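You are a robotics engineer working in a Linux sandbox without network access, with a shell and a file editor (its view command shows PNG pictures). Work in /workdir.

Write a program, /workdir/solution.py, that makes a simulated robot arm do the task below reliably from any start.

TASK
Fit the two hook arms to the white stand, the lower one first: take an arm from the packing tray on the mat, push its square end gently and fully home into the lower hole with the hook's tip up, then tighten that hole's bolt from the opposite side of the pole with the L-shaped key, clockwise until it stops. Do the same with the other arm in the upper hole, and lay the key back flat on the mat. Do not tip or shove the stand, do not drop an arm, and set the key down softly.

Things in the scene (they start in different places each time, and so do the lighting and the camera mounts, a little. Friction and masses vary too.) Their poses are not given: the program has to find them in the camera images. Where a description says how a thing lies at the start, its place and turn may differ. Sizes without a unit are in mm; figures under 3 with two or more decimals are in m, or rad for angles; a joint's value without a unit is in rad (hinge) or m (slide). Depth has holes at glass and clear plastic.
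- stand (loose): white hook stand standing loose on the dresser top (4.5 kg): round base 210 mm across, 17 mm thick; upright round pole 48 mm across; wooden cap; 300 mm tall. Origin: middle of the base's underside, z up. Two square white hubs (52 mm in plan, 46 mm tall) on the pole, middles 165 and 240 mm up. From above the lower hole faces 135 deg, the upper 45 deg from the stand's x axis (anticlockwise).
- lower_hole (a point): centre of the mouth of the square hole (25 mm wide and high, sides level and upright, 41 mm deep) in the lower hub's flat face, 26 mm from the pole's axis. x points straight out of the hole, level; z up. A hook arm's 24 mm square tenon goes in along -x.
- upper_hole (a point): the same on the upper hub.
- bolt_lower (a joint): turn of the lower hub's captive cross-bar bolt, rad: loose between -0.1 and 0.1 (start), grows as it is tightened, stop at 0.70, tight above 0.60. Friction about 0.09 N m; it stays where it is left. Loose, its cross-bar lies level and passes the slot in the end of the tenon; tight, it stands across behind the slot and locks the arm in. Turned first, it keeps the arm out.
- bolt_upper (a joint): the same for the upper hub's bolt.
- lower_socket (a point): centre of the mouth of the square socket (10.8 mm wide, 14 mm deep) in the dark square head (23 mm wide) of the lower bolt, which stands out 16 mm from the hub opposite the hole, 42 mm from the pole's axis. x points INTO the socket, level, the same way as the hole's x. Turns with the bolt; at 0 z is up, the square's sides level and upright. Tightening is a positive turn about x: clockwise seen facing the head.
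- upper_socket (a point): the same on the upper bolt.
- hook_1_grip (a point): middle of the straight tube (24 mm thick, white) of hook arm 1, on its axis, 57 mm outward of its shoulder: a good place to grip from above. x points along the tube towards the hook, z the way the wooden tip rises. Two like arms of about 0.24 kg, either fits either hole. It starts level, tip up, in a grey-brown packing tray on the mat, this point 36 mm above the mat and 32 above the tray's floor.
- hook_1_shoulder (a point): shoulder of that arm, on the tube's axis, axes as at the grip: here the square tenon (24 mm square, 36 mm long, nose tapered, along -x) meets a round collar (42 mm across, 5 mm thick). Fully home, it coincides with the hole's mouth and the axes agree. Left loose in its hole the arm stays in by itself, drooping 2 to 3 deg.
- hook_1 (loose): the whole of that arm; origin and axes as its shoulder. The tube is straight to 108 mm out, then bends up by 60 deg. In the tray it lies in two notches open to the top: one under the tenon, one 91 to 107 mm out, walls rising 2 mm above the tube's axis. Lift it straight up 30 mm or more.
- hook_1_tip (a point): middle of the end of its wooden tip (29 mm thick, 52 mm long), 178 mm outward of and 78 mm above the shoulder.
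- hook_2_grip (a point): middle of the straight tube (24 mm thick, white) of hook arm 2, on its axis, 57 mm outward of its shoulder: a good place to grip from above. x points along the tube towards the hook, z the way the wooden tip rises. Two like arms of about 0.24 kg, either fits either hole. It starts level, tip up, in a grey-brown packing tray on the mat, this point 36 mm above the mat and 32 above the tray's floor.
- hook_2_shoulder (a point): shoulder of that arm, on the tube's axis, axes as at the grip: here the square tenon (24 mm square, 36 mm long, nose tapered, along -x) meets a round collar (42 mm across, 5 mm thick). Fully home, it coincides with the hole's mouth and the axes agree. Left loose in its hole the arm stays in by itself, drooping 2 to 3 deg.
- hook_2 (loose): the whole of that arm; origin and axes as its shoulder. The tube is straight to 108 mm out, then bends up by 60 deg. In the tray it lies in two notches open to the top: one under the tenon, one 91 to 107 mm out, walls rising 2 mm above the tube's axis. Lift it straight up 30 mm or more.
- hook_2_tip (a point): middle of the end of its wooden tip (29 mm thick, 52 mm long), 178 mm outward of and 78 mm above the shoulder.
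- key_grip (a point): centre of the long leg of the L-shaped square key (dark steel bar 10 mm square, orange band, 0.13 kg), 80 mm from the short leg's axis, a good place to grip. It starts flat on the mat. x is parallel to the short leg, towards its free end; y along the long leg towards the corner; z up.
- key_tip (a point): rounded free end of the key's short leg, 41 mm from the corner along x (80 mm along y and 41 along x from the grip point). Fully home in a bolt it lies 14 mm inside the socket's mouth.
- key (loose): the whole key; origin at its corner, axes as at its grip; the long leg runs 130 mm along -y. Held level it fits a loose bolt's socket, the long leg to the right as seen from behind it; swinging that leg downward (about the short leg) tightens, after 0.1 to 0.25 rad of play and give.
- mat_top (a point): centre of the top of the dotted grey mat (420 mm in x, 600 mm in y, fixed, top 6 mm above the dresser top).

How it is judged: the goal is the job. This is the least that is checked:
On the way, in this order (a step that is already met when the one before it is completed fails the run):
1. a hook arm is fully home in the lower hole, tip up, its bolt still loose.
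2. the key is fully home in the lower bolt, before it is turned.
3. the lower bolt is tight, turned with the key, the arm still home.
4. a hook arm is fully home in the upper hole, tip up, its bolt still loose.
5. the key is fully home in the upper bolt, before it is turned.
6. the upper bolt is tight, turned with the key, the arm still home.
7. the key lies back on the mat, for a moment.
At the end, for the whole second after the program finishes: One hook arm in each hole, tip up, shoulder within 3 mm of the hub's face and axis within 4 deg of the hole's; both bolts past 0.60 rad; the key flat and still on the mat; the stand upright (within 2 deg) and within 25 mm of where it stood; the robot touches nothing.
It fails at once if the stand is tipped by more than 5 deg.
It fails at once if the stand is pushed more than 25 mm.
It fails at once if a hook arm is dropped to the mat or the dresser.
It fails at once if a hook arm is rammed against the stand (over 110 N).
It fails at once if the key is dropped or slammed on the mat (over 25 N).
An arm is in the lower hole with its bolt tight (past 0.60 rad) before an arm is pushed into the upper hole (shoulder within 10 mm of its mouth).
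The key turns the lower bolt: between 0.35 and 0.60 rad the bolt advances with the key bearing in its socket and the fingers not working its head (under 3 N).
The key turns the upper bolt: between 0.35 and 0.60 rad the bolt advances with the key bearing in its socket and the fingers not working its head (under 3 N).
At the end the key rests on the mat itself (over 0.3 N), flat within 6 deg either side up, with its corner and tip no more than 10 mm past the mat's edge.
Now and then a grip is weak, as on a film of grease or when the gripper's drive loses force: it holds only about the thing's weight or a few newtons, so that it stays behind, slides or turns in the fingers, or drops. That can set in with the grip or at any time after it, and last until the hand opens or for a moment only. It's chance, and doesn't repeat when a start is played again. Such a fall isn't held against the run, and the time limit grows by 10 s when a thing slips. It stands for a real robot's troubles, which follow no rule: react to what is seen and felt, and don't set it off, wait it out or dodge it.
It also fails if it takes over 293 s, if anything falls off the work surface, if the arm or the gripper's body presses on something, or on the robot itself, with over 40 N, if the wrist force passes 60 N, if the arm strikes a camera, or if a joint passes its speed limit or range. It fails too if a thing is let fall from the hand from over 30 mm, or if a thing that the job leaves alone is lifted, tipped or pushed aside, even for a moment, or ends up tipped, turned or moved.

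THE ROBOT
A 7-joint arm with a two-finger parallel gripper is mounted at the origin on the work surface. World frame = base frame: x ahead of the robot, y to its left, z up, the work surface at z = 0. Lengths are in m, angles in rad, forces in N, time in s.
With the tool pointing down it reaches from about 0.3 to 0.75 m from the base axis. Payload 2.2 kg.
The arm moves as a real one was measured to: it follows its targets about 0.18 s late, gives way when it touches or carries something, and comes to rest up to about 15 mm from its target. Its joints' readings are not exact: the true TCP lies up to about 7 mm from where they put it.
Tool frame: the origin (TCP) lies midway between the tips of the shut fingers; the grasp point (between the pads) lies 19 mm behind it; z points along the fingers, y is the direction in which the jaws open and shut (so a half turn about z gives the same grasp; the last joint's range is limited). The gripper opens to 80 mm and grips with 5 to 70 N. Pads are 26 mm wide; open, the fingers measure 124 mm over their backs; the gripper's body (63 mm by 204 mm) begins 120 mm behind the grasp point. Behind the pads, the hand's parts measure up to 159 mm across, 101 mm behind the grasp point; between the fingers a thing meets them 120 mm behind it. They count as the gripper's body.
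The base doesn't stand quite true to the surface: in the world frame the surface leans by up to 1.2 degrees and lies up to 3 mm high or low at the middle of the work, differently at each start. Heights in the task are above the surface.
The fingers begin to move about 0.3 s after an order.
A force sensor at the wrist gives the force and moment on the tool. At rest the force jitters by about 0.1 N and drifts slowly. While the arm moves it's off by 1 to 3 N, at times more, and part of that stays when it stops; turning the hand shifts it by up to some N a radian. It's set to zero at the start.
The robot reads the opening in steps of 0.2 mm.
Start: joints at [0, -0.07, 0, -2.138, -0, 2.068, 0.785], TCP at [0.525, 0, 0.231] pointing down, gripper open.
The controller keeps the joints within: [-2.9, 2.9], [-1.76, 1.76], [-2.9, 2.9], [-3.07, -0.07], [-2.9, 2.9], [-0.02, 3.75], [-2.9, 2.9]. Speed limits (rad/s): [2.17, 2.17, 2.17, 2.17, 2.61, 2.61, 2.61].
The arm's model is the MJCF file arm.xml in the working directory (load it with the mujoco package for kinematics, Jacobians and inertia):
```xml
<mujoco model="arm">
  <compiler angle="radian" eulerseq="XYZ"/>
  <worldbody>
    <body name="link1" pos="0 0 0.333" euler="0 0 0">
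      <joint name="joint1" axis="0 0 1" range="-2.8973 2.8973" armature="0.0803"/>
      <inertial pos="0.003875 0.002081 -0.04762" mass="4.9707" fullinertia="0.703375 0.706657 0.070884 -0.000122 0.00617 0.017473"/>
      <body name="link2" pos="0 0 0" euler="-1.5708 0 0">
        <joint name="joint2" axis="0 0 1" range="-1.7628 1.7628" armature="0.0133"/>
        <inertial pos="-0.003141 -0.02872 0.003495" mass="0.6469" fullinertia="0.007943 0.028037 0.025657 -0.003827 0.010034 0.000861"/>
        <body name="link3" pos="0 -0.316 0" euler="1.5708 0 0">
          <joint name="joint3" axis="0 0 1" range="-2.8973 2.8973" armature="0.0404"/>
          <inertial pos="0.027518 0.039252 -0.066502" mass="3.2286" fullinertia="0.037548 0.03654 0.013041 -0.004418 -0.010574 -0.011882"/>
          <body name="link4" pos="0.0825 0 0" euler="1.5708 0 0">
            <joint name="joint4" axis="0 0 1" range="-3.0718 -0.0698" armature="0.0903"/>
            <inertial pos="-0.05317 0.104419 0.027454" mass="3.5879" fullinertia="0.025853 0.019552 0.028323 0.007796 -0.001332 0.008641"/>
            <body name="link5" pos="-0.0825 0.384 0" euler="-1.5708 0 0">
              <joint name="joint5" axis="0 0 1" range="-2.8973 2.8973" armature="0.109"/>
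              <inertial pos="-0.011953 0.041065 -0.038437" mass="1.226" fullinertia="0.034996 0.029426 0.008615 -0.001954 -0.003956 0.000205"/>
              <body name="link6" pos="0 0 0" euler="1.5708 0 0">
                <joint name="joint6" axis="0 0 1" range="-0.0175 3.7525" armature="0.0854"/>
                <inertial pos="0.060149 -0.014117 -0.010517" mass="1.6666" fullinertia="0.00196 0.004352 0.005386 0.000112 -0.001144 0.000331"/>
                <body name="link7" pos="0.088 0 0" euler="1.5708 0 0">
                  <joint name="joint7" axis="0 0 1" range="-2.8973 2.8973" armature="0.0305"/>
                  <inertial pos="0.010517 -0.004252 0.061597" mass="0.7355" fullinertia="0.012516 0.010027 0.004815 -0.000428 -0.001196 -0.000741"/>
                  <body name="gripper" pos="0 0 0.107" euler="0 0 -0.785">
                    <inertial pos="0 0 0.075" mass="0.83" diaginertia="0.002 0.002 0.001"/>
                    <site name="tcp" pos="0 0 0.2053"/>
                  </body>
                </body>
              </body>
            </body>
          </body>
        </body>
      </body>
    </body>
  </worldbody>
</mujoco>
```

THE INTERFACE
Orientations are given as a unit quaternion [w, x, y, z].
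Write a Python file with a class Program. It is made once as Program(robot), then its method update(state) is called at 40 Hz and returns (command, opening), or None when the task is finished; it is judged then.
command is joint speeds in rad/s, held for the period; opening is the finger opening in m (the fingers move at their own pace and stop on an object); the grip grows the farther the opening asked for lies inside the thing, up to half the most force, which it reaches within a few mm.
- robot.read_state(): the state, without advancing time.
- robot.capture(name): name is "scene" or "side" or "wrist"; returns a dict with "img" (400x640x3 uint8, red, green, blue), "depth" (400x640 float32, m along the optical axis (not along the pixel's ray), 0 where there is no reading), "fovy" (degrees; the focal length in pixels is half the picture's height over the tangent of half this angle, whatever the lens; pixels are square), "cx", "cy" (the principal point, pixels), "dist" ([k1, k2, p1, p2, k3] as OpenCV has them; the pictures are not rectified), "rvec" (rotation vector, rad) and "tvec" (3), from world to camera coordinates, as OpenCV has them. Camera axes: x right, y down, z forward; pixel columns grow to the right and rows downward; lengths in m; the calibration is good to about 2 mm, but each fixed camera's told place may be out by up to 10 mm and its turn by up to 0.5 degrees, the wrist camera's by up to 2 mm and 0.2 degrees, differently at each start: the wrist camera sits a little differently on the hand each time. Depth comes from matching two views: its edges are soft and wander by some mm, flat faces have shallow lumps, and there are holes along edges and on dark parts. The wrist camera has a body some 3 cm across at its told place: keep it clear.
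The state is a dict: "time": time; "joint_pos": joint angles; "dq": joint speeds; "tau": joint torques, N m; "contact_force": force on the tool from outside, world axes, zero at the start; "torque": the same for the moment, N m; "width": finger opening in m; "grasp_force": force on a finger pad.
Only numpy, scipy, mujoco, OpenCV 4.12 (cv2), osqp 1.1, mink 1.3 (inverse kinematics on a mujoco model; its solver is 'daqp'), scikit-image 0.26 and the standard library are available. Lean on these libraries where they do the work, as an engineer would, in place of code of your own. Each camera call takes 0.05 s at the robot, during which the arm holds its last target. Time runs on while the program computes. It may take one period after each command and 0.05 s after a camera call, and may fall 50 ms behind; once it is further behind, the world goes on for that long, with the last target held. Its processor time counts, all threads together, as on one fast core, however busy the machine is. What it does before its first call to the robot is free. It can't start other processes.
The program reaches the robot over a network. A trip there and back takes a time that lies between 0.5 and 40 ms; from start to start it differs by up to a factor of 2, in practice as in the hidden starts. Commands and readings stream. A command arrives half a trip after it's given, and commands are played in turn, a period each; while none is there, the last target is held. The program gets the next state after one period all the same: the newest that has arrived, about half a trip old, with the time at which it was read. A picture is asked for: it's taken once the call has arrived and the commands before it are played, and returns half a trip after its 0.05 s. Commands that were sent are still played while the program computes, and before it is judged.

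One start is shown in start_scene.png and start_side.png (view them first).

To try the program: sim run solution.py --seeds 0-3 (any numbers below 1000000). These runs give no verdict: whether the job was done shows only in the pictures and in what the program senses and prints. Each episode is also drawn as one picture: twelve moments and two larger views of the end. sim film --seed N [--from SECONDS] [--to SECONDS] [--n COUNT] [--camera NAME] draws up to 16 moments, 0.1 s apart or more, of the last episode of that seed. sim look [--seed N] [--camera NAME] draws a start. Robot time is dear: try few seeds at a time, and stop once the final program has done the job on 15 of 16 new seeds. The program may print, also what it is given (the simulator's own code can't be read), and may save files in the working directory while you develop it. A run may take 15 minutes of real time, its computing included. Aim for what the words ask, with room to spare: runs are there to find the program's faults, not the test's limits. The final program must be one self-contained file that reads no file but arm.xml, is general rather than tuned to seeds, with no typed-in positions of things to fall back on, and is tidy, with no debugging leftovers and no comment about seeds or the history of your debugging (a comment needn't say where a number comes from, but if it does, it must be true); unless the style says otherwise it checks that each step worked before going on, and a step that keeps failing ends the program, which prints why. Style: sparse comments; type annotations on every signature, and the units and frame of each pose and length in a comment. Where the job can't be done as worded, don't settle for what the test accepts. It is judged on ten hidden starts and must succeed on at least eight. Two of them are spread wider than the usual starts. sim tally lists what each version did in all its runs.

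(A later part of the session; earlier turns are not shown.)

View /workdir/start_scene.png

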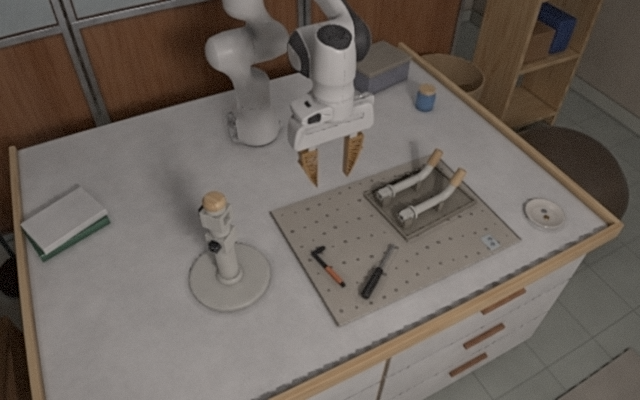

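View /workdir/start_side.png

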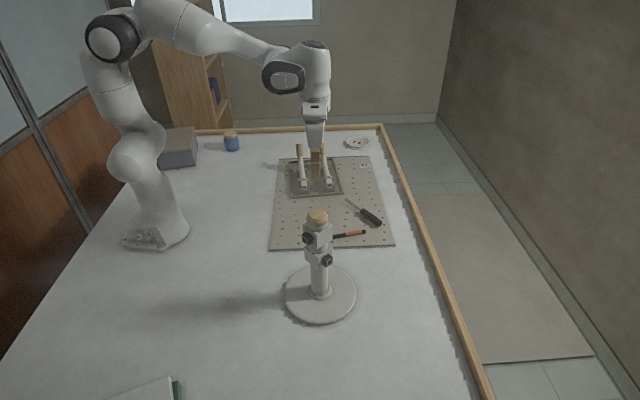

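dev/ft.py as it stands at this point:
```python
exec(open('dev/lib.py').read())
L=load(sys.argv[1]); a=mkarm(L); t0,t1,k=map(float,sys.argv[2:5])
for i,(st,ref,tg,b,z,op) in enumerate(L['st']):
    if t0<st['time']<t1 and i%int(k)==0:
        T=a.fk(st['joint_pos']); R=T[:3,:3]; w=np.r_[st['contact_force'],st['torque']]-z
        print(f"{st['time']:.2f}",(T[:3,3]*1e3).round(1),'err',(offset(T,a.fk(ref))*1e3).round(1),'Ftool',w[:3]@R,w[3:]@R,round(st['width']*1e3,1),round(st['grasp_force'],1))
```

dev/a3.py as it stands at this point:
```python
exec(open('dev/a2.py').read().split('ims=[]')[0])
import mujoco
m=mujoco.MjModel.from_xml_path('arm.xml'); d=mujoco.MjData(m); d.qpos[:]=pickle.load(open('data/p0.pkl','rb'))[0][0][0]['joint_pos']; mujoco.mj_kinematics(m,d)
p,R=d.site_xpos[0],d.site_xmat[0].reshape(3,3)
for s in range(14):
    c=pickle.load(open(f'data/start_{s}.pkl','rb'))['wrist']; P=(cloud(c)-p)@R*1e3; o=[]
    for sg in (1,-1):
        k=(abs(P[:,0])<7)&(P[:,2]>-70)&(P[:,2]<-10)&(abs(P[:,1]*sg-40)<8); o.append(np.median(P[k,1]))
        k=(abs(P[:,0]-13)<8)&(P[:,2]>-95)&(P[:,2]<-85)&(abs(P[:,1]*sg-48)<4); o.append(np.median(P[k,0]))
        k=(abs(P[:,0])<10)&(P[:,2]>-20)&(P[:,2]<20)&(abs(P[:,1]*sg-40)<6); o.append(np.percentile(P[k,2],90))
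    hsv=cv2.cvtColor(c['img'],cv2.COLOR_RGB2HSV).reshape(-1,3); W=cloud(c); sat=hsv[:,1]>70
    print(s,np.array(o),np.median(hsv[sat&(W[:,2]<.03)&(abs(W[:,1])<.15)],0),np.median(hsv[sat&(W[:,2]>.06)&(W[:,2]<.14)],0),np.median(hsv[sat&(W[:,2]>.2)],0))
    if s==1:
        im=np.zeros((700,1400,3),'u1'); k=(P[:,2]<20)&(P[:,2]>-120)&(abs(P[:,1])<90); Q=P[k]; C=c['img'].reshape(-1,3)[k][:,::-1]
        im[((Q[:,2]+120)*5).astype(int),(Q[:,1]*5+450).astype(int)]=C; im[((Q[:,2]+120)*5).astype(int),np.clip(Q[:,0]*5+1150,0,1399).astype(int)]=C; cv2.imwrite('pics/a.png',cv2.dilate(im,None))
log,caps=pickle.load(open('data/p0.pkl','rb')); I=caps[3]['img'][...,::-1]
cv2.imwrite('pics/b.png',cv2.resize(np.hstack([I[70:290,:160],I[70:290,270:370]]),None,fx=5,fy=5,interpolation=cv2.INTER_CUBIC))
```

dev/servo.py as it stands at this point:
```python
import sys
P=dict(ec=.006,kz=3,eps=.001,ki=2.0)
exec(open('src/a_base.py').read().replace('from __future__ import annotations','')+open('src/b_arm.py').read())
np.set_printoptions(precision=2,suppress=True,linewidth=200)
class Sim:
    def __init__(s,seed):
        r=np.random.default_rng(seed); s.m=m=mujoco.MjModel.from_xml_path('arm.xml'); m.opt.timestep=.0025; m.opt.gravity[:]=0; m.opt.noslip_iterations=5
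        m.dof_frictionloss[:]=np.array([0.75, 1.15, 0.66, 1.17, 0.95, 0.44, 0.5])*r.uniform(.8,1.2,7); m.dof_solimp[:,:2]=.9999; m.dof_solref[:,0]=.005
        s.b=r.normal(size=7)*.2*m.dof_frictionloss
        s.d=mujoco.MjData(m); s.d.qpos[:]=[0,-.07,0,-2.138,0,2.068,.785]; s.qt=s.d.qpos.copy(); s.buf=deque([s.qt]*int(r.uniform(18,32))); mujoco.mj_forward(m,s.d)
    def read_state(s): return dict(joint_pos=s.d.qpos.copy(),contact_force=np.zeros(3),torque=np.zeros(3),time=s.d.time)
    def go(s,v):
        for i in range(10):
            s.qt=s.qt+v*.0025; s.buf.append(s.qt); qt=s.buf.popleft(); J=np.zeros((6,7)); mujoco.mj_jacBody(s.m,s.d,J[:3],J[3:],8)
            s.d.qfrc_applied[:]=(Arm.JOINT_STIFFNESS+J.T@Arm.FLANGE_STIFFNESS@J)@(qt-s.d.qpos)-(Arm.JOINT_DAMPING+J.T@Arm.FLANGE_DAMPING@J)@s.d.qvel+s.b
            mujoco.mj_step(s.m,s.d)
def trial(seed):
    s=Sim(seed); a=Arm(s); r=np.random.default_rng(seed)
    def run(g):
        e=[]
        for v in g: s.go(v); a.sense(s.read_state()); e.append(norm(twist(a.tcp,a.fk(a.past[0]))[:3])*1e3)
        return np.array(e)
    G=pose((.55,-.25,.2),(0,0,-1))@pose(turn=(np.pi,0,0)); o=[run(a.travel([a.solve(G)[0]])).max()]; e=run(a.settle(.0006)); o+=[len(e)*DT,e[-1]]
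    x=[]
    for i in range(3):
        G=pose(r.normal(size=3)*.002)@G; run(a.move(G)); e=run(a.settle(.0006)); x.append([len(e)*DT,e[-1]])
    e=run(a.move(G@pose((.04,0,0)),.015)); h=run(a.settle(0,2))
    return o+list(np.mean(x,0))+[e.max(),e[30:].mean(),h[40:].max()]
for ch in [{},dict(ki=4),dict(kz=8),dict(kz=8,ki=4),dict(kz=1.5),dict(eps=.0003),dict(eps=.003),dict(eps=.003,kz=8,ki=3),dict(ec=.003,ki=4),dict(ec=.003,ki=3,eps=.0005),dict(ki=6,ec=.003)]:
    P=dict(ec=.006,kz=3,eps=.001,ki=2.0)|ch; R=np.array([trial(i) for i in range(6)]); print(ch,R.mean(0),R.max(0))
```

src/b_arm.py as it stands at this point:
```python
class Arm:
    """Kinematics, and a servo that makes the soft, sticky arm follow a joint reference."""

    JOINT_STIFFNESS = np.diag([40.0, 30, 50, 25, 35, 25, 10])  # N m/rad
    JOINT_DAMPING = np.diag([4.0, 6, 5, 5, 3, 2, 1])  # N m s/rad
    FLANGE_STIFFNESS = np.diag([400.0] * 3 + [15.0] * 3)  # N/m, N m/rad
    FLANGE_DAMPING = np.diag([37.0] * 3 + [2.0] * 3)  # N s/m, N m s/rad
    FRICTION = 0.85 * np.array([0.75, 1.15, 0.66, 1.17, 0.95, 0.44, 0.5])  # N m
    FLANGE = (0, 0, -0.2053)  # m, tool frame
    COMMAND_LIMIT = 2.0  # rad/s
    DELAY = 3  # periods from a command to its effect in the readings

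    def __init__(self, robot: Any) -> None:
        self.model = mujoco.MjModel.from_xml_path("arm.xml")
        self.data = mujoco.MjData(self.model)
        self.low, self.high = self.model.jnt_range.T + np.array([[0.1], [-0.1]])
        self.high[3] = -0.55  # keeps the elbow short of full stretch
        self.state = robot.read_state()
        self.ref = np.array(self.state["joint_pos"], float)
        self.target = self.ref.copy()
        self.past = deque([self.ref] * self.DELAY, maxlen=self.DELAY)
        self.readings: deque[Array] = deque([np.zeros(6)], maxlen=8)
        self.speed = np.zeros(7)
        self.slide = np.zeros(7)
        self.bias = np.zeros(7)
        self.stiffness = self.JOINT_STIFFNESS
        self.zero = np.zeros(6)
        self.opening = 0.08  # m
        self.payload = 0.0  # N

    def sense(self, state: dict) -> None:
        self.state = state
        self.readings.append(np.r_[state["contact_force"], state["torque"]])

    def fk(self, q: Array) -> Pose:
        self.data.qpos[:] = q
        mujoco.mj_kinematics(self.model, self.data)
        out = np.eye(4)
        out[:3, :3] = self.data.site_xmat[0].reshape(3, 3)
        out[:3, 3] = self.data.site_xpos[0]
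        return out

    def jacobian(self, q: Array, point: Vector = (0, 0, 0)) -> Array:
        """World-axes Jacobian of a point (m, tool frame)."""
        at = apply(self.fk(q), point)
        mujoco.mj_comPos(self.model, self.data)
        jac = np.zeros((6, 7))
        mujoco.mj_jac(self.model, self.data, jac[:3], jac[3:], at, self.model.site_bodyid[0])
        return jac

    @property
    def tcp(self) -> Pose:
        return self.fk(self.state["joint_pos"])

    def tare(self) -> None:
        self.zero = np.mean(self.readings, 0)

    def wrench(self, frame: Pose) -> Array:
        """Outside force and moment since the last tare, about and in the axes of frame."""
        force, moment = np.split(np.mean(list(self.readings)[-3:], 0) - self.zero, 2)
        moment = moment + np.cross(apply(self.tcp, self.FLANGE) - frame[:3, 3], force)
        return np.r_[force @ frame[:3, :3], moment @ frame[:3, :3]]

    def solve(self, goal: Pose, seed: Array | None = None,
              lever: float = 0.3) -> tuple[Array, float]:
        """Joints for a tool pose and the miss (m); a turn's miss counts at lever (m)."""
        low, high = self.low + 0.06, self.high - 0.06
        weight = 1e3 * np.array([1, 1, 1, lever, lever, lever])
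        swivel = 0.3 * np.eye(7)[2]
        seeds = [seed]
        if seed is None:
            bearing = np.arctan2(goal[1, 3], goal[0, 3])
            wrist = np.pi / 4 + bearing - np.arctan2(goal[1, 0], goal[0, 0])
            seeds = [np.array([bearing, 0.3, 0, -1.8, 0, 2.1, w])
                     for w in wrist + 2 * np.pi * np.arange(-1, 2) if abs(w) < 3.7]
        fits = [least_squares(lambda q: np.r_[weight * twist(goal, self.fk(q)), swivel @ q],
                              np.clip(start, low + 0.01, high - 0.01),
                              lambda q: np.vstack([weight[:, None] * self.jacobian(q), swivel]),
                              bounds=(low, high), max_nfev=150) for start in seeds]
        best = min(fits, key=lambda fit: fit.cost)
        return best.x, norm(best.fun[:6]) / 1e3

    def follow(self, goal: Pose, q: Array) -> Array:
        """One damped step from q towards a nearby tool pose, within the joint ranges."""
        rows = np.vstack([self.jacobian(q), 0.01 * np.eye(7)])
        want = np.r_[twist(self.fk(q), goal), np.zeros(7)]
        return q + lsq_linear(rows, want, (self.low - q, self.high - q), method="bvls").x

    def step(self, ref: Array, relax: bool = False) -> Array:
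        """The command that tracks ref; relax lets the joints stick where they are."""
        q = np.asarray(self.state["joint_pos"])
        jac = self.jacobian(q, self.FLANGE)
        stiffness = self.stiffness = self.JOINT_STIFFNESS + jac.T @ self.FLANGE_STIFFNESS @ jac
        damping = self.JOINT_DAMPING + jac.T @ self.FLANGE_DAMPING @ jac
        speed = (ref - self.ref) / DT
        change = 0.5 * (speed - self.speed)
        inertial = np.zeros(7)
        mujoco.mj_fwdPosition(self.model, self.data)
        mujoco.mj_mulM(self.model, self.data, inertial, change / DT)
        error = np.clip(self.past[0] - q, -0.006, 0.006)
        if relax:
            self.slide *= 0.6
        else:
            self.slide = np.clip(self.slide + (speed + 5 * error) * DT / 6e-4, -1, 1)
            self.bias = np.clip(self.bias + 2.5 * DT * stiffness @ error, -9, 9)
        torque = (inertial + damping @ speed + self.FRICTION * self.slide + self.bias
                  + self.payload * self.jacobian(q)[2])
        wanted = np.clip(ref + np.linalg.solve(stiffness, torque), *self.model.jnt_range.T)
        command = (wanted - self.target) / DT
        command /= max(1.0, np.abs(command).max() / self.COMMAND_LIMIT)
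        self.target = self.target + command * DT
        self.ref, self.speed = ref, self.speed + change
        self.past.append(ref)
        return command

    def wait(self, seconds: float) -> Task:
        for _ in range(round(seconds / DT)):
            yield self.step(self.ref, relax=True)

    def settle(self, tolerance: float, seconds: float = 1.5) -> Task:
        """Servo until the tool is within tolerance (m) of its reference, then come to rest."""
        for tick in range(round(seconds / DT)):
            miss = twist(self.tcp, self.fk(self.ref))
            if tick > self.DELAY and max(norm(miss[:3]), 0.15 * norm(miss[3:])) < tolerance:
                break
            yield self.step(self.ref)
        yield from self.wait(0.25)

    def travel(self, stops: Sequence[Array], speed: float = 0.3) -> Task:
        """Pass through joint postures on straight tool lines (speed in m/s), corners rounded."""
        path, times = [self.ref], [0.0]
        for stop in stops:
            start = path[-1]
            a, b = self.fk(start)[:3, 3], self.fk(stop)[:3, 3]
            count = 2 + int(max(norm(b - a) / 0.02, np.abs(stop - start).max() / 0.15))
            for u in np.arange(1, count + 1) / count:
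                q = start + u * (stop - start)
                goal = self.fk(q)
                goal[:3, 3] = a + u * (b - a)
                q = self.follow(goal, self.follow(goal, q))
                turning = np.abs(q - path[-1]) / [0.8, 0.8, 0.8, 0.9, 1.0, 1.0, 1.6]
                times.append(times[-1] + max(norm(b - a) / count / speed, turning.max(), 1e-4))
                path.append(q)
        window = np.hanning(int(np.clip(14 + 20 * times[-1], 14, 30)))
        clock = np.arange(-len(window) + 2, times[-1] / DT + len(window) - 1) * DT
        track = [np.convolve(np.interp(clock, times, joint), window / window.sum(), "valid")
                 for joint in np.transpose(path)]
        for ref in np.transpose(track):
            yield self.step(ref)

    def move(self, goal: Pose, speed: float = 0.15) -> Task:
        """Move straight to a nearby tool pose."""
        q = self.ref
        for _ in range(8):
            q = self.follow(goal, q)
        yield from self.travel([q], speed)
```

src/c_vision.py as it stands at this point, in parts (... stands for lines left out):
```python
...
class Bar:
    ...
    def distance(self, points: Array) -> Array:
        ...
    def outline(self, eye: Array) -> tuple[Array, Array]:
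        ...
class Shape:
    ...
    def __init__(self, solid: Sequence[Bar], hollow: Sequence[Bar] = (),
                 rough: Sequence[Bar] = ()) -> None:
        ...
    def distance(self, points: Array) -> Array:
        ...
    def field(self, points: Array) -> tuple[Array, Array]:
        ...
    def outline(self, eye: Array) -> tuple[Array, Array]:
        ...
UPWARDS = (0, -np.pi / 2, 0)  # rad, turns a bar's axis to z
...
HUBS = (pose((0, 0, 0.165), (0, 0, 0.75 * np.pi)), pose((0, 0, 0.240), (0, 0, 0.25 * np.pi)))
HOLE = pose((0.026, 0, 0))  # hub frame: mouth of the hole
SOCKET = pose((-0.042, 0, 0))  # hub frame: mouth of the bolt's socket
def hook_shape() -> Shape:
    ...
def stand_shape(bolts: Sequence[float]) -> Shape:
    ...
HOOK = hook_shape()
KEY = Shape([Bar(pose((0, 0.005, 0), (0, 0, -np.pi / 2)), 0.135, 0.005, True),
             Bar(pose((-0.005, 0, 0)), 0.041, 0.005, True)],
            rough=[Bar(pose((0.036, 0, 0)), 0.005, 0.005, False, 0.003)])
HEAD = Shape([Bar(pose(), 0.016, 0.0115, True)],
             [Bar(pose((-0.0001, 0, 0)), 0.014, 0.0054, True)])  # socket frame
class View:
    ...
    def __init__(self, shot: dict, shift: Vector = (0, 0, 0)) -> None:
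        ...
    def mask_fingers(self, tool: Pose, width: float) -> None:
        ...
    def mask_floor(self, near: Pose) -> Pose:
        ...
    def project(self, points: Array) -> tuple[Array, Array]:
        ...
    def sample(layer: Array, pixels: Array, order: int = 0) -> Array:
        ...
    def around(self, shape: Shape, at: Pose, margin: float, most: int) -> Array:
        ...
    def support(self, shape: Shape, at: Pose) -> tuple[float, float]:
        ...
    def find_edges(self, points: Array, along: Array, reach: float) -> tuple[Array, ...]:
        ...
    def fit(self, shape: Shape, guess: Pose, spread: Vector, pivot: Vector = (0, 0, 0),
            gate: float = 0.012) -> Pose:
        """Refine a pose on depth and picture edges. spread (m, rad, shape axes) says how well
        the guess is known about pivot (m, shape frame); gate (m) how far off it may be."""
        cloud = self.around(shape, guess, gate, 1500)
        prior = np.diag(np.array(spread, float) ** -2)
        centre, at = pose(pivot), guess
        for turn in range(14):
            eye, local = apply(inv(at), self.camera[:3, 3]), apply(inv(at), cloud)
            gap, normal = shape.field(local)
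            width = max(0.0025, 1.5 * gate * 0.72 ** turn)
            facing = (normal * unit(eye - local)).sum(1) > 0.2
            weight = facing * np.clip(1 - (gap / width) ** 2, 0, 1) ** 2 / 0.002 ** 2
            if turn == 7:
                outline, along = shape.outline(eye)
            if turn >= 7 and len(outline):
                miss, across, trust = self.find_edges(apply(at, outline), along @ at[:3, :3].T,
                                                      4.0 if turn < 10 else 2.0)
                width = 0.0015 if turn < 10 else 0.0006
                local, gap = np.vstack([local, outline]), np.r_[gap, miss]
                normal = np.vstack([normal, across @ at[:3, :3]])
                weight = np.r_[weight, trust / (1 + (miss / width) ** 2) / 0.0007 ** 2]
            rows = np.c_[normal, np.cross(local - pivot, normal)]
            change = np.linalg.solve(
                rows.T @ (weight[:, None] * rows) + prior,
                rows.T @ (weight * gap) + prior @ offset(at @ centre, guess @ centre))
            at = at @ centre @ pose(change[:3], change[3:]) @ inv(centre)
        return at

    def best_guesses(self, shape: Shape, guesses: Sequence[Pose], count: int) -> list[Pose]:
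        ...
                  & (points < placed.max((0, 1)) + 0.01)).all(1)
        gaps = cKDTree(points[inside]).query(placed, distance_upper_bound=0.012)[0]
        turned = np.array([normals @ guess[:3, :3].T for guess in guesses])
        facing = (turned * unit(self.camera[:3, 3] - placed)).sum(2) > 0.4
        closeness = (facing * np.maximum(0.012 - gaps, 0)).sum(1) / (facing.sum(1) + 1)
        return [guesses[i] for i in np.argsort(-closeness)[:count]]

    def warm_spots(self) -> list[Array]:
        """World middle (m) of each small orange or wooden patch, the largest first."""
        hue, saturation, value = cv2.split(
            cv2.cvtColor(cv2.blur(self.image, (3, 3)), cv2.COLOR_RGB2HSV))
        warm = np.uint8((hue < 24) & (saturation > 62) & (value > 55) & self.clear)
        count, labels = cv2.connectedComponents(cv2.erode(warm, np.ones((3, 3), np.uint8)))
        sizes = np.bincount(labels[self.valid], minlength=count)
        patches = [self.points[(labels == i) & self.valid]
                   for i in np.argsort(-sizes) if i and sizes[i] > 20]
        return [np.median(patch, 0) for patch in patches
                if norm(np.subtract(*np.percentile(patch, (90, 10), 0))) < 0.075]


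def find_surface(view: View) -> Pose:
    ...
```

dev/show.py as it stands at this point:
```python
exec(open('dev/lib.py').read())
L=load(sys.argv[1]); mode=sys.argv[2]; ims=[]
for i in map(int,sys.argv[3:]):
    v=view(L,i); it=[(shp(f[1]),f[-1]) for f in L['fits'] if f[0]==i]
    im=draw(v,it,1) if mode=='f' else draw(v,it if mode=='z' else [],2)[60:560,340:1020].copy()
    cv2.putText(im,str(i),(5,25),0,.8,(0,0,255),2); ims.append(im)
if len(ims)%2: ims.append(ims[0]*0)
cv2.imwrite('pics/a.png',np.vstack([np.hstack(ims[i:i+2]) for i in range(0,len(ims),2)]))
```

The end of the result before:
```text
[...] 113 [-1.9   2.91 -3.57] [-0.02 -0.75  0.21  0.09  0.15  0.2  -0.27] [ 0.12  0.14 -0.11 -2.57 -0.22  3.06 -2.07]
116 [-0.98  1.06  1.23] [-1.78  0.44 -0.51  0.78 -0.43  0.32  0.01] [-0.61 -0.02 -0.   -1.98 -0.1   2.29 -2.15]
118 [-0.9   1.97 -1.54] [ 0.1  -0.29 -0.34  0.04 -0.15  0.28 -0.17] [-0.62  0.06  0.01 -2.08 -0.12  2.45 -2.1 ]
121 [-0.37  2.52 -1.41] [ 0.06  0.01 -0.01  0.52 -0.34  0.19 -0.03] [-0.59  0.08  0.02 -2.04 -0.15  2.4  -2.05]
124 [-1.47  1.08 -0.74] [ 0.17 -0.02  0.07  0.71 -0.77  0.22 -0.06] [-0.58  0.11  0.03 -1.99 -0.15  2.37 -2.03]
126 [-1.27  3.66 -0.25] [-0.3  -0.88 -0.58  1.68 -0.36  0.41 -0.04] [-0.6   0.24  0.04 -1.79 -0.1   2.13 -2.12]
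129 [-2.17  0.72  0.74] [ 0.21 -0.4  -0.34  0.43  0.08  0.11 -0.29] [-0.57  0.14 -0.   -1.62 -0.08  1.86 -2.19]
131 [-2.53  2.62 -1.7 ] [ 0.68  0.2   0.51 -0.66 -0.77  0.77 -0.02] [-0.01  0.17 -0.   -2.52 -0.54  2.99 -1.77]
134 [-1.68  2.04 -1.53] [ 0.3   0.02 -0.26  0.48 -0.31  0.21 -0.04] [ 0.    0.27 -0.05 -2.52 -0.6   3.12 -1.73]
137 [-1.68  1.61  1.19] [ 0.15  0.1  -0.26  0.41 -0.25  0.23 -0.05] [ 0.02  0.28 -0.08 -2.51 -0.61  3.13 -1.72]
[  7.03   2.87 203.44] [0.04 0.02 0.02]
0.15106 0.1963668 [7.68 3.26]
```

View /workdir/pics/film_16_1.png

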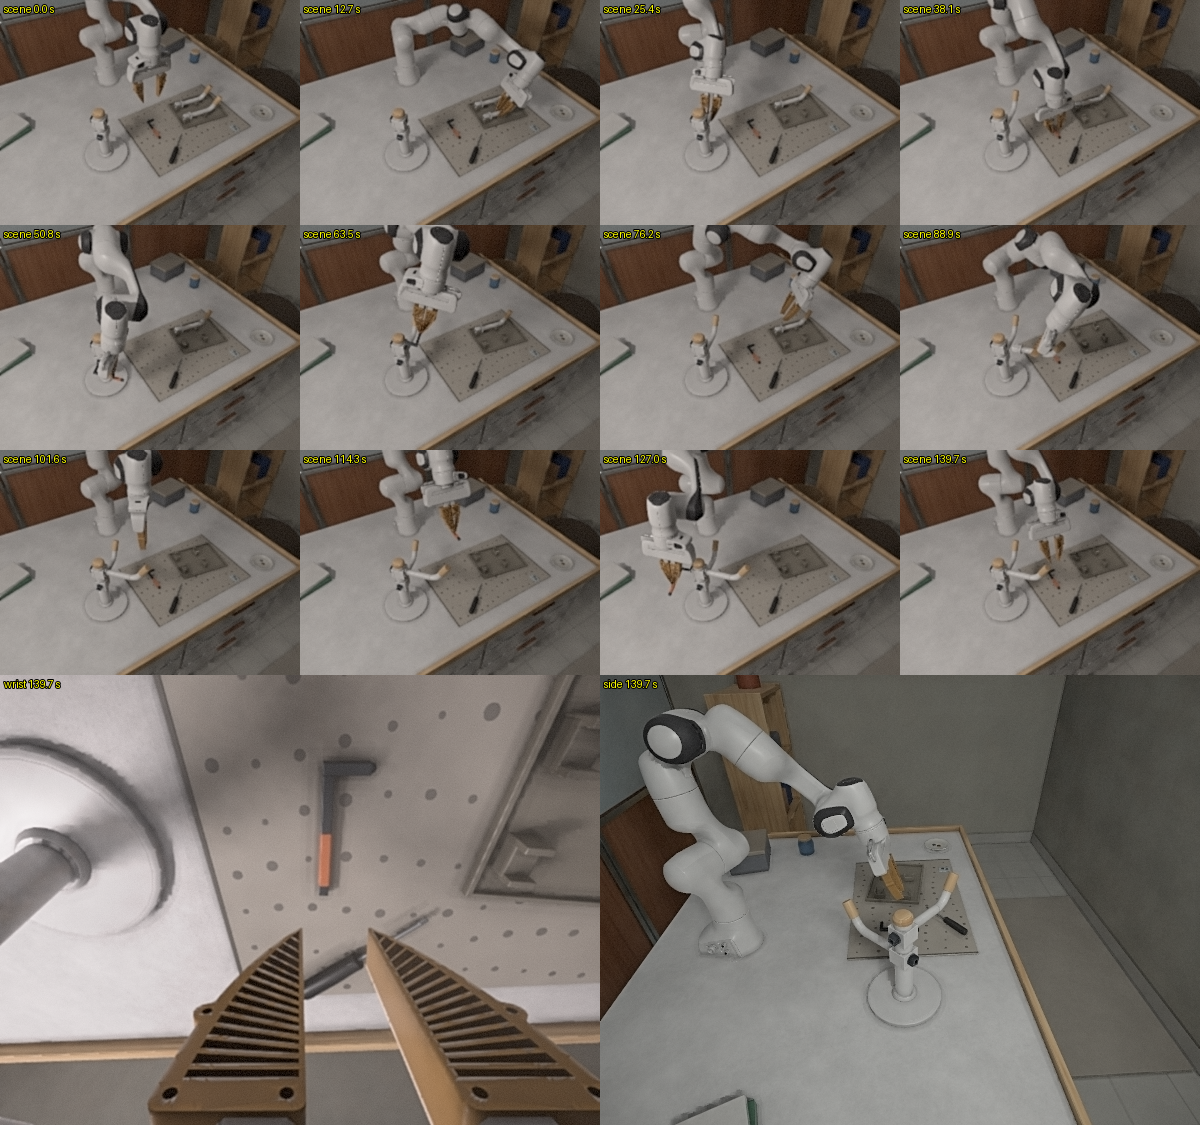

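```bash
cd /workdir; cat > dev/t3.py <<'E'
exec(open('dev/lib.py').read())
L=load(1); a=mkarm(L); r=np.random.default_rng(0); rad=np.radians
tool=a.tcp
for s in range(14):
    C=pickle.load(open(f'data/start_{s}.pkl','rb')); w=View(C['wrist']); S=find_surface(w); o=[]
    for n in('side','scene'):
        o.append([p for p in View(C[n]).warm_spots() if abs(apply(inv(S),p)[2]-.295)<.03 and .3<norm(p[:2])<.8])
    print(s,fmt(S),o)
def hg(t): return pose((0.060, 0, 0), (0, t, 0)) @ pose(turn=(0, 0, np.pi)) @ DOWN@ pose((0, 0, 0.019))
def m(X):
    q,e=a.solve(X); return f"{e*1e3:3.0f}/{q[2]:4.1f}"
t=time.time()
for R in (.53,.6,.65,.68):
  for yaw in (-30,-20,-10,0,10,25):
    S=pose((R*np.cos(.5),-R*np.sin(.5),0),(0,0,rad(yaw)))
    print(R,yaw,'hookL',*[m(S@HUBS[0]@HOLE@pose((.066,0,0))@hg(t)) for t in(.48,.3)],'hookU',*[m(S@HUBS[1]@HOLE@pose((.06,0,0))@hg(t)) for t in(.48,.3,.15,0)],
      'keyL',*[m(S@HUBS[0]@SOCKET@pose((-.06,0,0))@key_grasp(t)) for t in(0,.12)],'keyU',*[m(S@HUBS[1]@SOCKET@pose((-.06,0,0))@key_grasp(t)) for t in(0,.35)])
for p in((.4,.15),(.48,.24),(.6,.15),(.62,.28)):
  for yaw in(55,70,80,90,110):
    print(p,yaw,*[m(pose((*p,.04),(0,0,rad(yaw)))@hg(t)) for t in(.48,.3,.15,0)])
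for p in((.4,.05),(.4,-.1),(.55,.05),(.55,-.1)):
    print(p,*[m(pose((*p,.01),(0,0,rad(yaw)))@key_grasp(t)) for t in(0,.35) for yaw in (60,90,110,120)])
print(time.time()-t)
E
python dev/t3.py
```

```text
0 [ 0.    0.    0.6   0.62 -0.63  0.  ] [[array([ 0.54, -0.33,  0.29])], [array([ 0.54, -0.32,  0.3 ])]]
1 [ 0.    0.    6.8  -0.26  0.36  0.  ] [[array([ 0.54, -0.27,  0.29])], [array([ 0.55, -0.26,  0.29])]]
2 [ 0.    0.   -6.    0.49 -0.87  0.  ] [[array([ 0.57, -0.26,  0.29])], [array([ 0.57, -0.25,  0.29])]]
3 [  0.     0.   -16.     0.2   -1.77   0.  ] [[array([ 0.54, -0.29,  0.29])], [array([ 0.55, -0.28,  0.29])]]
4 [ 0.    0.    4.   -0.33  0.04  0.  ] [[array([ 0.58, -0.3 ,  0.3 ])], [array([ 0.59, -0.28,  0.31])]]
5 [ 0.    0.   -6.2   0.75 -0.67  0.  ] [[array([ 0.59, -0.27,  0.3 ])], [array([ 0.61, -0.27,  0.29])]]
6 [ 0.   0.   8.6 -0.   0.2  0. ] [[array([ 0.53, -0.29,  0.3 ])], [array([ 0.53, -0.06,  0.32]), array([ 0.55, -0.29,  0.3 ])]]
7 [ 0.    0.   -5.4   0.71 -1.16  0.  ] [[array([ 0.48, -0.27,  0.29])], [array([ 0.49, -0.25,  0.3 ])]]
8 [ 0.    0.    2.2  -0.48 -0.22  0.  ] [[array([ 0.47, -0.29,  0.3 ])], [array([ 0.49, -0.27,  0.29])]]
9 [ 0.    0.    0.8  -0.63 -0.01  0.  ] [[array([ 0.52, -0.35,  0.3 ])], [array([ 0.53, -0.34,  0.3 ])]]
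10 [0.   0.   4.   0.29 0.09 0.  ] [[array([ 0.52, -0.33,  0.3 ])], [array([ 0.54, -0.32,  0.3 ])]]
11 [  0.     0.   -12.    -0.75  -1.09   0.  ] [[array([ 0.45, -0.33,  0.3 ])], [array([ 0.45, -0.32,  0.29])]]
12 [ 0.    0.   -9.4  -0.67 -1.36  0.  ] [[array([ 0.56, -0.3 ,  0.3 ])], [array([ 0.58, -0.3 ,  0.29])]]
13 [ 0.    0.    2.6  -0.02 -0.12  0.  ] [[array([ 0.53, -0.32,  0.3 ])], [array([ 0.54, -0.31,  0.29])]]
0.53 -30 hookL   0/-0.0   0/-0.0 hookU   0/ 0.6   0/ 0.5   0/ 0.7   0/ 0.9 keyL   0/-1.1   0/-1.0 keyU   0/-0.0   0/-0.0
0.53 -20 hookL   0/-0.0   0/-0.0 hookU   0/ 0.9   0/ 0.9   0/ 1.1   0/ 1.3 keyL   0/-0.8   0/-0.5 keyU   0/-0.0   0/-0.0
0.53 -10 hookL   0/-0.4   0/-0.0 hookU   0/ 1.2   0/ 1.3   0/-1.3   0/-1.2 keyL   0/-0.4   0/-0.0 keyU   0/-0.0   0/-0.0
0.53 0 hookL  11/-1.1   0/-0.5 hookU   0/-1.2   0/-1.2   0/-1.1   0/-1.0 keyL   0/ 0.0   0/ 0.0 keyU   0/-0.0   0/-0.0
0.53 10 hookL  24/-1.2   0/-0.9 hookU   0/-1.2   0/-1.1   0/-1.0   0/-0.0 keyL   0/ 0.0   0/ 0.0 keyU   0/ 0.0   0/ 0.0
0.53 25 hookL  22/ 1.2   0/ 0.8 hookU   0/-1.3   0/-1.4   0/-0.0   0/-0.0 keyL   0/-0.0   0/ 0.0 keyU   0/ 0.0   0/-1.2
0.6 -30 hookL   0/-0.0   0/-0.0 hookU  41/ 1.0  10/ 1.1   0/ 0.8   0/ 0.8 keyL   0/-1.1   0/-0.9 keyU   0/-0.0   0/-0.0
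0.6 -20 hookL   0/-0.0   0/-0.0 hookU  29/ 1.6   3/ 1.7   0/ 1.2   0/ 1.2 keyL   0/-0.7   0/-0.5 keyU   0/-0.0   0/-0.0
0.6 -10 hookL   0/-0.0   0/-0.0 hookU   0/-1.6   0/-1.2   0/-1.1   0/-0.9 keyL   0/-0.3   0/-0.0 keyU   0/-0.0   0/-0.0
0.6 0 hookL   0/-0.0   0/-0.0 hookU   0/-1.0   0/-0.9   0/-0.8   0/-0.5 keyL   0/-0.0   0/ 0.0 keyU   0/-0.0   0/-0.0
0.6 10 hookL   0/-0.2   0/-0.0 hookU   0/-0.8   0/-0.6   0/-0.3   0/ 0.0 keyL   0/-0.0   0/ 0.0 keyU   0/-0.0   0/ 0.0
0.6 25 hookL   0/ 0.0   0/ 0.0 hookU   0/-0.5   0/-0.0   0/-0.0   0/-0.0 keyL   0/-0.0   0/ 0.0 keyU   0/-0.0   0/ 0.2
0.65 -30 hookL   0/-0.0   0/-0.0 hookU  73/ 1.1  43/ 1.1  18/ 1.3   0/ 1.0 keyL   5/-1.7   0/-1.1 keyU   0/-0.0   0/-0.0
0.65 -20 hookL   0/-0.0   0/-0.0 hookU  60/-2.2  35/ 1.6  15/ 1.7   0/ 1.6 keyL   0/-0.9   0/-0.6 keyU   0/-0.0   0/-0.0
0.65 -10 hookL   0/-0.0   0/-0.0 hookU  29/-1.7   7/-1.8   0/-1.1   0/-0.9 keyL   0/-0.4   0/-0.1 keyU   0/-0.0   0/-0.0
0.65 0 hookL   0/-0.0   0/-0.0 hookU   1/-1.0   0/-0.8   0/-0.6   0/-0.4 keyL   0/-0.0   0/ 0.0 keyU   0/-0.0   0/-0.0
0.65 10 hookL   0/-0.0   0/-0.0 hookU   0/-0.6   0/-0.4   0/-0.2   0/-0.0 keyL   0/-0.0   0/ 0.0 keyU   0/-0.0   0/ 0.0
0.65 25 hookL   0/ 0.0   0/ 0.0 hookU   0/-0.2   0/-0.0   0/-0.0   0/ 0.0 keyL   0/-0.0   0/ 0.0 keyU   0/-0.0   0/ 0.0
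0.68 -30 hookL   0/-0.0   0/-0.0 hookU  92/ 1.2  62/ 1.2  37/ 1.3  12/ 1.6 keyL  23/-1.7   5/-1.6 keyU   0/-0.0   0/-0.0
0.68 -20 hookL   0/-0.0   0/-0.0 hookU  78/-2.1  55/ 1.6  34/ 1.7  16/ 1.8 keyL  11/-1.5   0/-0.8 keyU   0/-0.0   0/-0.0
0.68 -10 hookL   0/-0.0   0/-0.0 hookU  48/-1.6  26/-1.7   7/-1.8   0/-1.0 keyL   8/-0.5   0/-0.2 keyU   0/-0.0   0/-0.0
0.68 0 hookL   0/-0.0   0/-0.0 hookU  19/-0.9   2/-0.8   0/-0.6   0/-0.3 keyL   5/ 0.0   0/ 0.0 keyU   0/-0.0   0/-0.0
0.68 10 hookL   0/-0.0   0/-0.0 hookU   0/-0.5   0/-0.3   0/-0.1   0/-0.0 keyL   0/ 0.0   0/ 0.0 keyU   0/-0.0   0/ 0.0
0.68 25 hookL   0/ 0.0   0/ 0.0 hookU   0/-0.0   0/-0.0   0/-0.0   0/-0.0 keyL   0/-0.0   0/ 0.0 keyU   0/-0.0   0/ 0.0
(0.4, 0.15) 55   0/-0.0   0/ 0.0   0/ 0.1   0/ 0.5
(0.4, 0.15) 70   0/ 0.1   0/ 0.4   0/ 0.8   0/ 1.1
(0.4, 0.15) 80   0/ 0.4   0/ 0.8   0/ 1.1   0/-0.9
(0.4, 0.15) 90   0/ 0.7   0/ 1.1   0/-1.0   0/-0.5
(0.4, 0.15) 110   0/-1.2   0/-1.1   0/-0.6   0/-0.0
(0.48, 0.24) 55   0/-0.0   0/-0.0   0/ 0.0   0/ 0.1
(0.48, 0.24) 70   0/ 0.2   0/ 0.3   0/ 0.5   0/ 0.6
(0.48, 0.24) 80   0/ 0.4   0/ 0.6   0/ 0.8   0/-0.7
(0.48, 0.24) 90   0/ 0.7   0/ 0.9   0/-0.8   0/-0.4
(0.48, 0.24) 110   0/-0.9   0/-0.6   0/-0.2   0/-0.0
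(0.6, 0.15) 55   0/ 0.4   0/ 0.3   0/ 0.4   0/ 0.5
(0.6, 0.15) 70   0/ 0.9   0/ 0.8   0/-0.8   0/-0.6
(0.6, 0.15) 80   0/-1.0   0/-0.8   0/-0.6   0/-0.3
(0.6, 0.15) 90   0/-0.8   0/-0.6   0/-0.3   0/-0.0
(0.6, 0.15) 110   0/-0.5   0/-0.1   0/-0.0   0/ 0.0
(0.62, 0.28) 55  39/ 0.1   5/ 0.2   0/ 0.2   0/ 0.2
(0.62, 0.28) 70  24/ 1.4   0/ 1.0   0/ 0.8   0/ 0.8
(0.62, 0.28) 80  19/-1.6   0/-1.3   0/-0.9   0/-0.6
(0.62, 0.28) 90   0/-1.1   0/-0.8   0/-0.5   0/-0.2
(0.62, 0.28) 110   0/-0.5   0/-0.2   0/-0.0   0/-0.0
(0.4, 0.05)   0/-0.0   0/-0.0   0/-0.0   0/-0.0   0/-0.0   0/-0.0   0/ 0.3   0/-0.0
(0.4, -0.1)   0/-0.0   0/-0.0   0/ 0.4   0/ 0.8   0/-0.0   0/ 0.4   0/-0.0   0/-0.0
(0.55, 0.05)   0/ 0.0   0/-0.0   0/-0.0   0/ 0.0   0/-0.0   0/-0.0   0/ 0.2   0/-0.3
(0.55, -0.1)   0/-0.0   0/-0.0   0/ 0.2   0/ 0.5   0/-0.0   0/ 0.1   0/-0.1   0/-0.0
3.3517463207244873
```

```bash
cd /workdir; python - <<'E'
import re
s=open('src/b_arm.py').read()
a=s.index('    def wrench('); b=s.index('    def solve(')
s=s[:a]+'''    @property
    def force(self) -> Array:
        """Outside force (N, world axes) since the last tare."""
        return np.mean(list(self.readings)[-3:], 0) - self.zero

    def clearance(self, path: Sequence[Array], obstacles: Array) -> float:
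        """Least distance (m) from the arm to world points over a list of postures."""
        least = np.inf
        for q in path:
            self.fk(q)
            bodies = self.HULL[:, 0].astype(int)
            local = ((obstacles - self.data.xpos[bodies, None])
                     @ self.data.xmat[bodies].reshape(-1, 3, 3))
            beyond = abs(local - self.HULL[:, None, 1:4]) - self.HULL[:, None, 4:]
            least = min(least, (norm(np.maximum(beyond, 0)) + np.minimum(beyond.max(2), 0)).min())
        return least

'''+s[b:]
s=s.replace('''    COMMAND_LIMIT''','''    # Boxes round the arm: body number, middle (m, that body's frame), half sizes (m).
    HULL = np.array([
        [4, -0.04, 0.035, 0.025, 0.1, 0.09, 0.085],  # elbow
        [5, 0, 0.035, -0.11, 0.055, 0.09, 0.165],  # forearm
        [6, 0.04, 0.015, 0, 0.09, 0.065, 0.055],  # wrist
        [8, 0.02, 0, -0.03, 0.065, 0.045, 0.03],  # flange
        [8, 0.067, 0, 0.011, 0.032, 0.047, 0.025],  # camera
        [8, 0, 0, 0.033, 0.032, 0.102, 0.033],  # gripper's body
        [8, 0, 0, 0.076, 0.022, 0.072, 0.01],  # finger mounts
        [8, 0, 0, 0.12, 0.013, 0.055, 0.035],  # fingers
        [8, 0, 0, 0.18, 0.013, 0.035, 0.025]])
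    COMMAND_LIMIT''')
s=s.replace('deque([np.zeros(6)]','deque([np.zeros(3)]').replace('self.zero = np.zeros(6)','self.zero = np.zeros(3)').replace('np.r_[state["contact_force"], state["torque"]]','np.array(state["contact_force"])')
a=s.index('    def travel('); b=s.index('        window =')
s=s[:a]+'''    def line(self, start: Array, stop: Array) -> list[Array]:
        """The postures after start that take the tool straight to the posture stop."""
        a, b = self.fk(start)[:3, 3], self.fk(stop)[:3, 3]
        count = 2 + int(max(norm(b - a) / 0.02, np.abs(stop - start).max() / 0.12))
        path = []
        for u in np.arange(1, count + 1) / count:
            q = start + u * (stop - start)
            goal = self.fk(q)
            goal[:3, 3] = a + u * (b - a)
            path.append(self.follow(goal, self.follow(goal, q, 0.04), 0.04))
        return path

    def travel(self, path: Sequence[Array], speed: float = 0.3) -> Task:
        """Run through closely spaced postures at up to speed (m/s), the corners rounded."""
        path = np.array([self.ref, *path])
        lengths = norm(np.diff([self.fk(q)[:3, 3] for q in path], axis=0))
        turning = (abs(np.diff(path, axis=0)) / self.CRUISE).max(1)
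        times = np.r_[0, np.cumsum(np.maximum(lengths / speed, turning) + 1e-5)]
'''+s[b:]
s=s.replace("    DELAY = 3","    CRUISE = np.array([0.8, 0.8, 0.8, 0.9, 1.0, 1.0, 1.6])  # rad/s\n    DELAY = 3")
s=s.replace("def follow(self, goal: Pose, q: Array)","def follow(self, goal: Pose, q: Array, damping: float = 0.01)").replace("0.01 * np.eye(7)","damping * np.eye(7)")
s=s.replace("self.travel([q], speed)\n",'''self.travel(self.line(self.ref, q), speed)

    def press(self, direction: Array, distance: float, force: float, speed: float,
              give: float = 0.0) -> Task:
        """Push along a world direction until distance (m) is covered or force (N) holds the
        tool back, yielding sideways by give (m/s per N). Returns whether it was held back."""
        start, goal = self.tcp[:3, 3], self.fk(self.ref)
        recent: deque[float] = deque(maxlen=12)
        for tick in range(round((distance / speed + 4) / DT)):
            resistance, covered = -self.force @ direction, (self.tcp[:3, 3] - start) @ direction
            if covered > distance:
                return False
            if resistance < 0.7 * force:
                recent.clear()
            recent.append(covered)
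            if len(recent) == recent.maxlen and np.ptp(recent) < 4e-4:
                break
            forward = speed * min(1.0, tick / 8) * np.clip(1.5 * (1 - resistance / force), -1, 1)
            across = self.force + resistance * direction
            sideways = unit(across) * np.clip(give * (norm(across) - 1.0), 0, 0.008)
            goal = pose((forward * direction + sideways) * DT) @ goal
            yield self.step(self.follow(goal, self.ref))
        return True

    def ease(self, force: float = 1.2) -> Task:
        """Give way to a contact until it pushes with less than force (N)."""
        rest = np.clip(self.state["joint_pos"], self.low, self.high)
        self.bias = self.bias + self.stiffness @ (self.ref - rest) / 2
        self.ref = rest
        self.past.extend([rest] * self.DELAY)
        for _ in range(40):
            if norm(self.force) < force:
                break
            velocity = unit(self.force) * min(0.003 * norm(self.force), 0.01)
            yield self.step(self.follow(pose(velocity * DT) @ self.fk(self.ref), self.ref))
        yield from self.wait(0.2)

    def fingers(self, opening: float) -> Task:
        """Ask for an opening (m) and wait until the fingers have stopped."""
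        self.opening = opening
        yield from self.wait(0.45)
        for _ in range(20):
            width = self.state["width"]
            yield from self.wait(0.1)
            if abs(self.state["width"] - width) < 0.0003:
                break
''')
open('src/b_arm.py','w').write(s)

s=open('src/c_vision.py').read()
s=s.replace('''            gate: float = 0.012) -> Pose:''','''            gate: float = 0.012, beside: tuple[Shape, Pose] | None = None) -> Pose:''')
s=s.replace('''how far off it may be."""
        cloud = self.around(shape, guess, gate, 1500)
''','''how far off it may be.
        What lies on or in the placed shape beside is left out."""
        def apart(points: Array) -> Array:
            if beside is None:
                return np.ones(len(points), bool)
            return beside[0].distance(apply(inv(beside[1]), points)) > 0.003

        cloud = self.around(shape, guess, gate, 1500)
        cloud = cloud[apart(cloud)]
''')
s=s.replace('''shape.outline(eye)
            if turn''','''shape.outline(eye)
                keep = apart(apply(at, outline))
                outline, along = outline[keep], along[keep]
            if turn''')
s=s.replace('''    def warm_spots(self) -> list[Array]:
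        """World middle (m) of each small orange or wooden patch, the largest first."""
''','''    def warm(self) -> Array:
        """Mask of the orange and wooden pixels."""
''').replace('''        count, labels = cv2.connectedComponents(cv2.erode(warm, np.ones((3, 3), np.uint8)))
''','''        return cv2.erode(warm, np.ones((3, 3), np.uint8)) > 0

    def warm_spots(self) -> list[Array]:
        """World middle (m) of each small orange or wooden patch, the largest first."""
        count, labels = cv2.connectedComponents(np.uint8(self.warm()))
''')
open('src/c_vision.py','w').write(s)
E
cat > dev/t4.py <<'E'
exec(open('dev/lib.py').read())
L=load(1); ims=[]
F=lambda i,n:[f for f in L['fits'] if f[0]==i and (f[1]==n or n=='S' and not isinstance(f[1],str))][-1]
for i0,ii,h in((18,(18,19,20,21),0),(34,(34,35,36,37),1)):
  held=inv(view(L,i0).camera)@F(i0,'KEY')[-1]
  for i in ii:
    v=view(L,i); S=F(i,'S'); g=v.camera@held
    X=v.fit(KEY,g,(0.001,0.004,0.003,0.1,0.03,0.02),KEY_GRIP,.008,(shp(S[1]),S[-1])); print(i,fmt(inv(g)@X),fmt(inv(S[-1]@HUBS[h]@SOCKET)@X@KEY_TIP),np.round(v.support(KEY,X),2))
    ims.append(draw(v,[(KEY,X),(shp(S[1]),S[-1])],4)[380:800,1340:2000])
cv2.imwrite('pics/a.png',np.vstack([np.hstack(ims[i:i+2]) for i in range(0,len(ims),2)]))
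E
python dev/t4.py
```

View /workdir/pics/a.png

```text
18 [ 0.01  0.    0.05  0.06  0.02 -0.01] [-5.72 -0.37 -0.04  5.48  0.41 -0.21] [0.57 0.02]
19 [-3.12 -0.09 -0.45 -0.46 -1.28  2.35] [14.59 -0.4   0.85  4.68 -0.21  2.07] [0.55 0.  ]
20 [-1.94 -0.12  1.46  1.14 -2.98  1.6 ] [14.61 -0.13  0.84 25.9  -3.04  2.5 ] [0.56 0.  ]
21 [-0.1  -0.07  0.11  0.1  -0.48  0.19] [-19.67   5.59  -9.1   20.52   0.05   1.03] [0.59 0.  ]
34 [-0.02  0.02  0.08  0.05  0.06  0.03] [-6.72  0.38 -0.21  1.88 -0.12 -0.21] [0.57 0.01]
35 [-4.75 -0.01  0.08  0.37 -0.46  3.7 ] [14.14  0.94  0.69  2.   -0.46  3.48] [0.54 0.  ]
36 [-2.84 -0.07  1.27  1.48 -2.95  2.33] [14.06  0.64  1.17 18.82 -1.89  4.22] [0.54 0.  ]
37 [-0.05 -0.01  0.13  0.22 -0.15  0.07] [-16.16  -3.55  -7.92  13.09   1.4    2.08] [0.57 0.  ]
```

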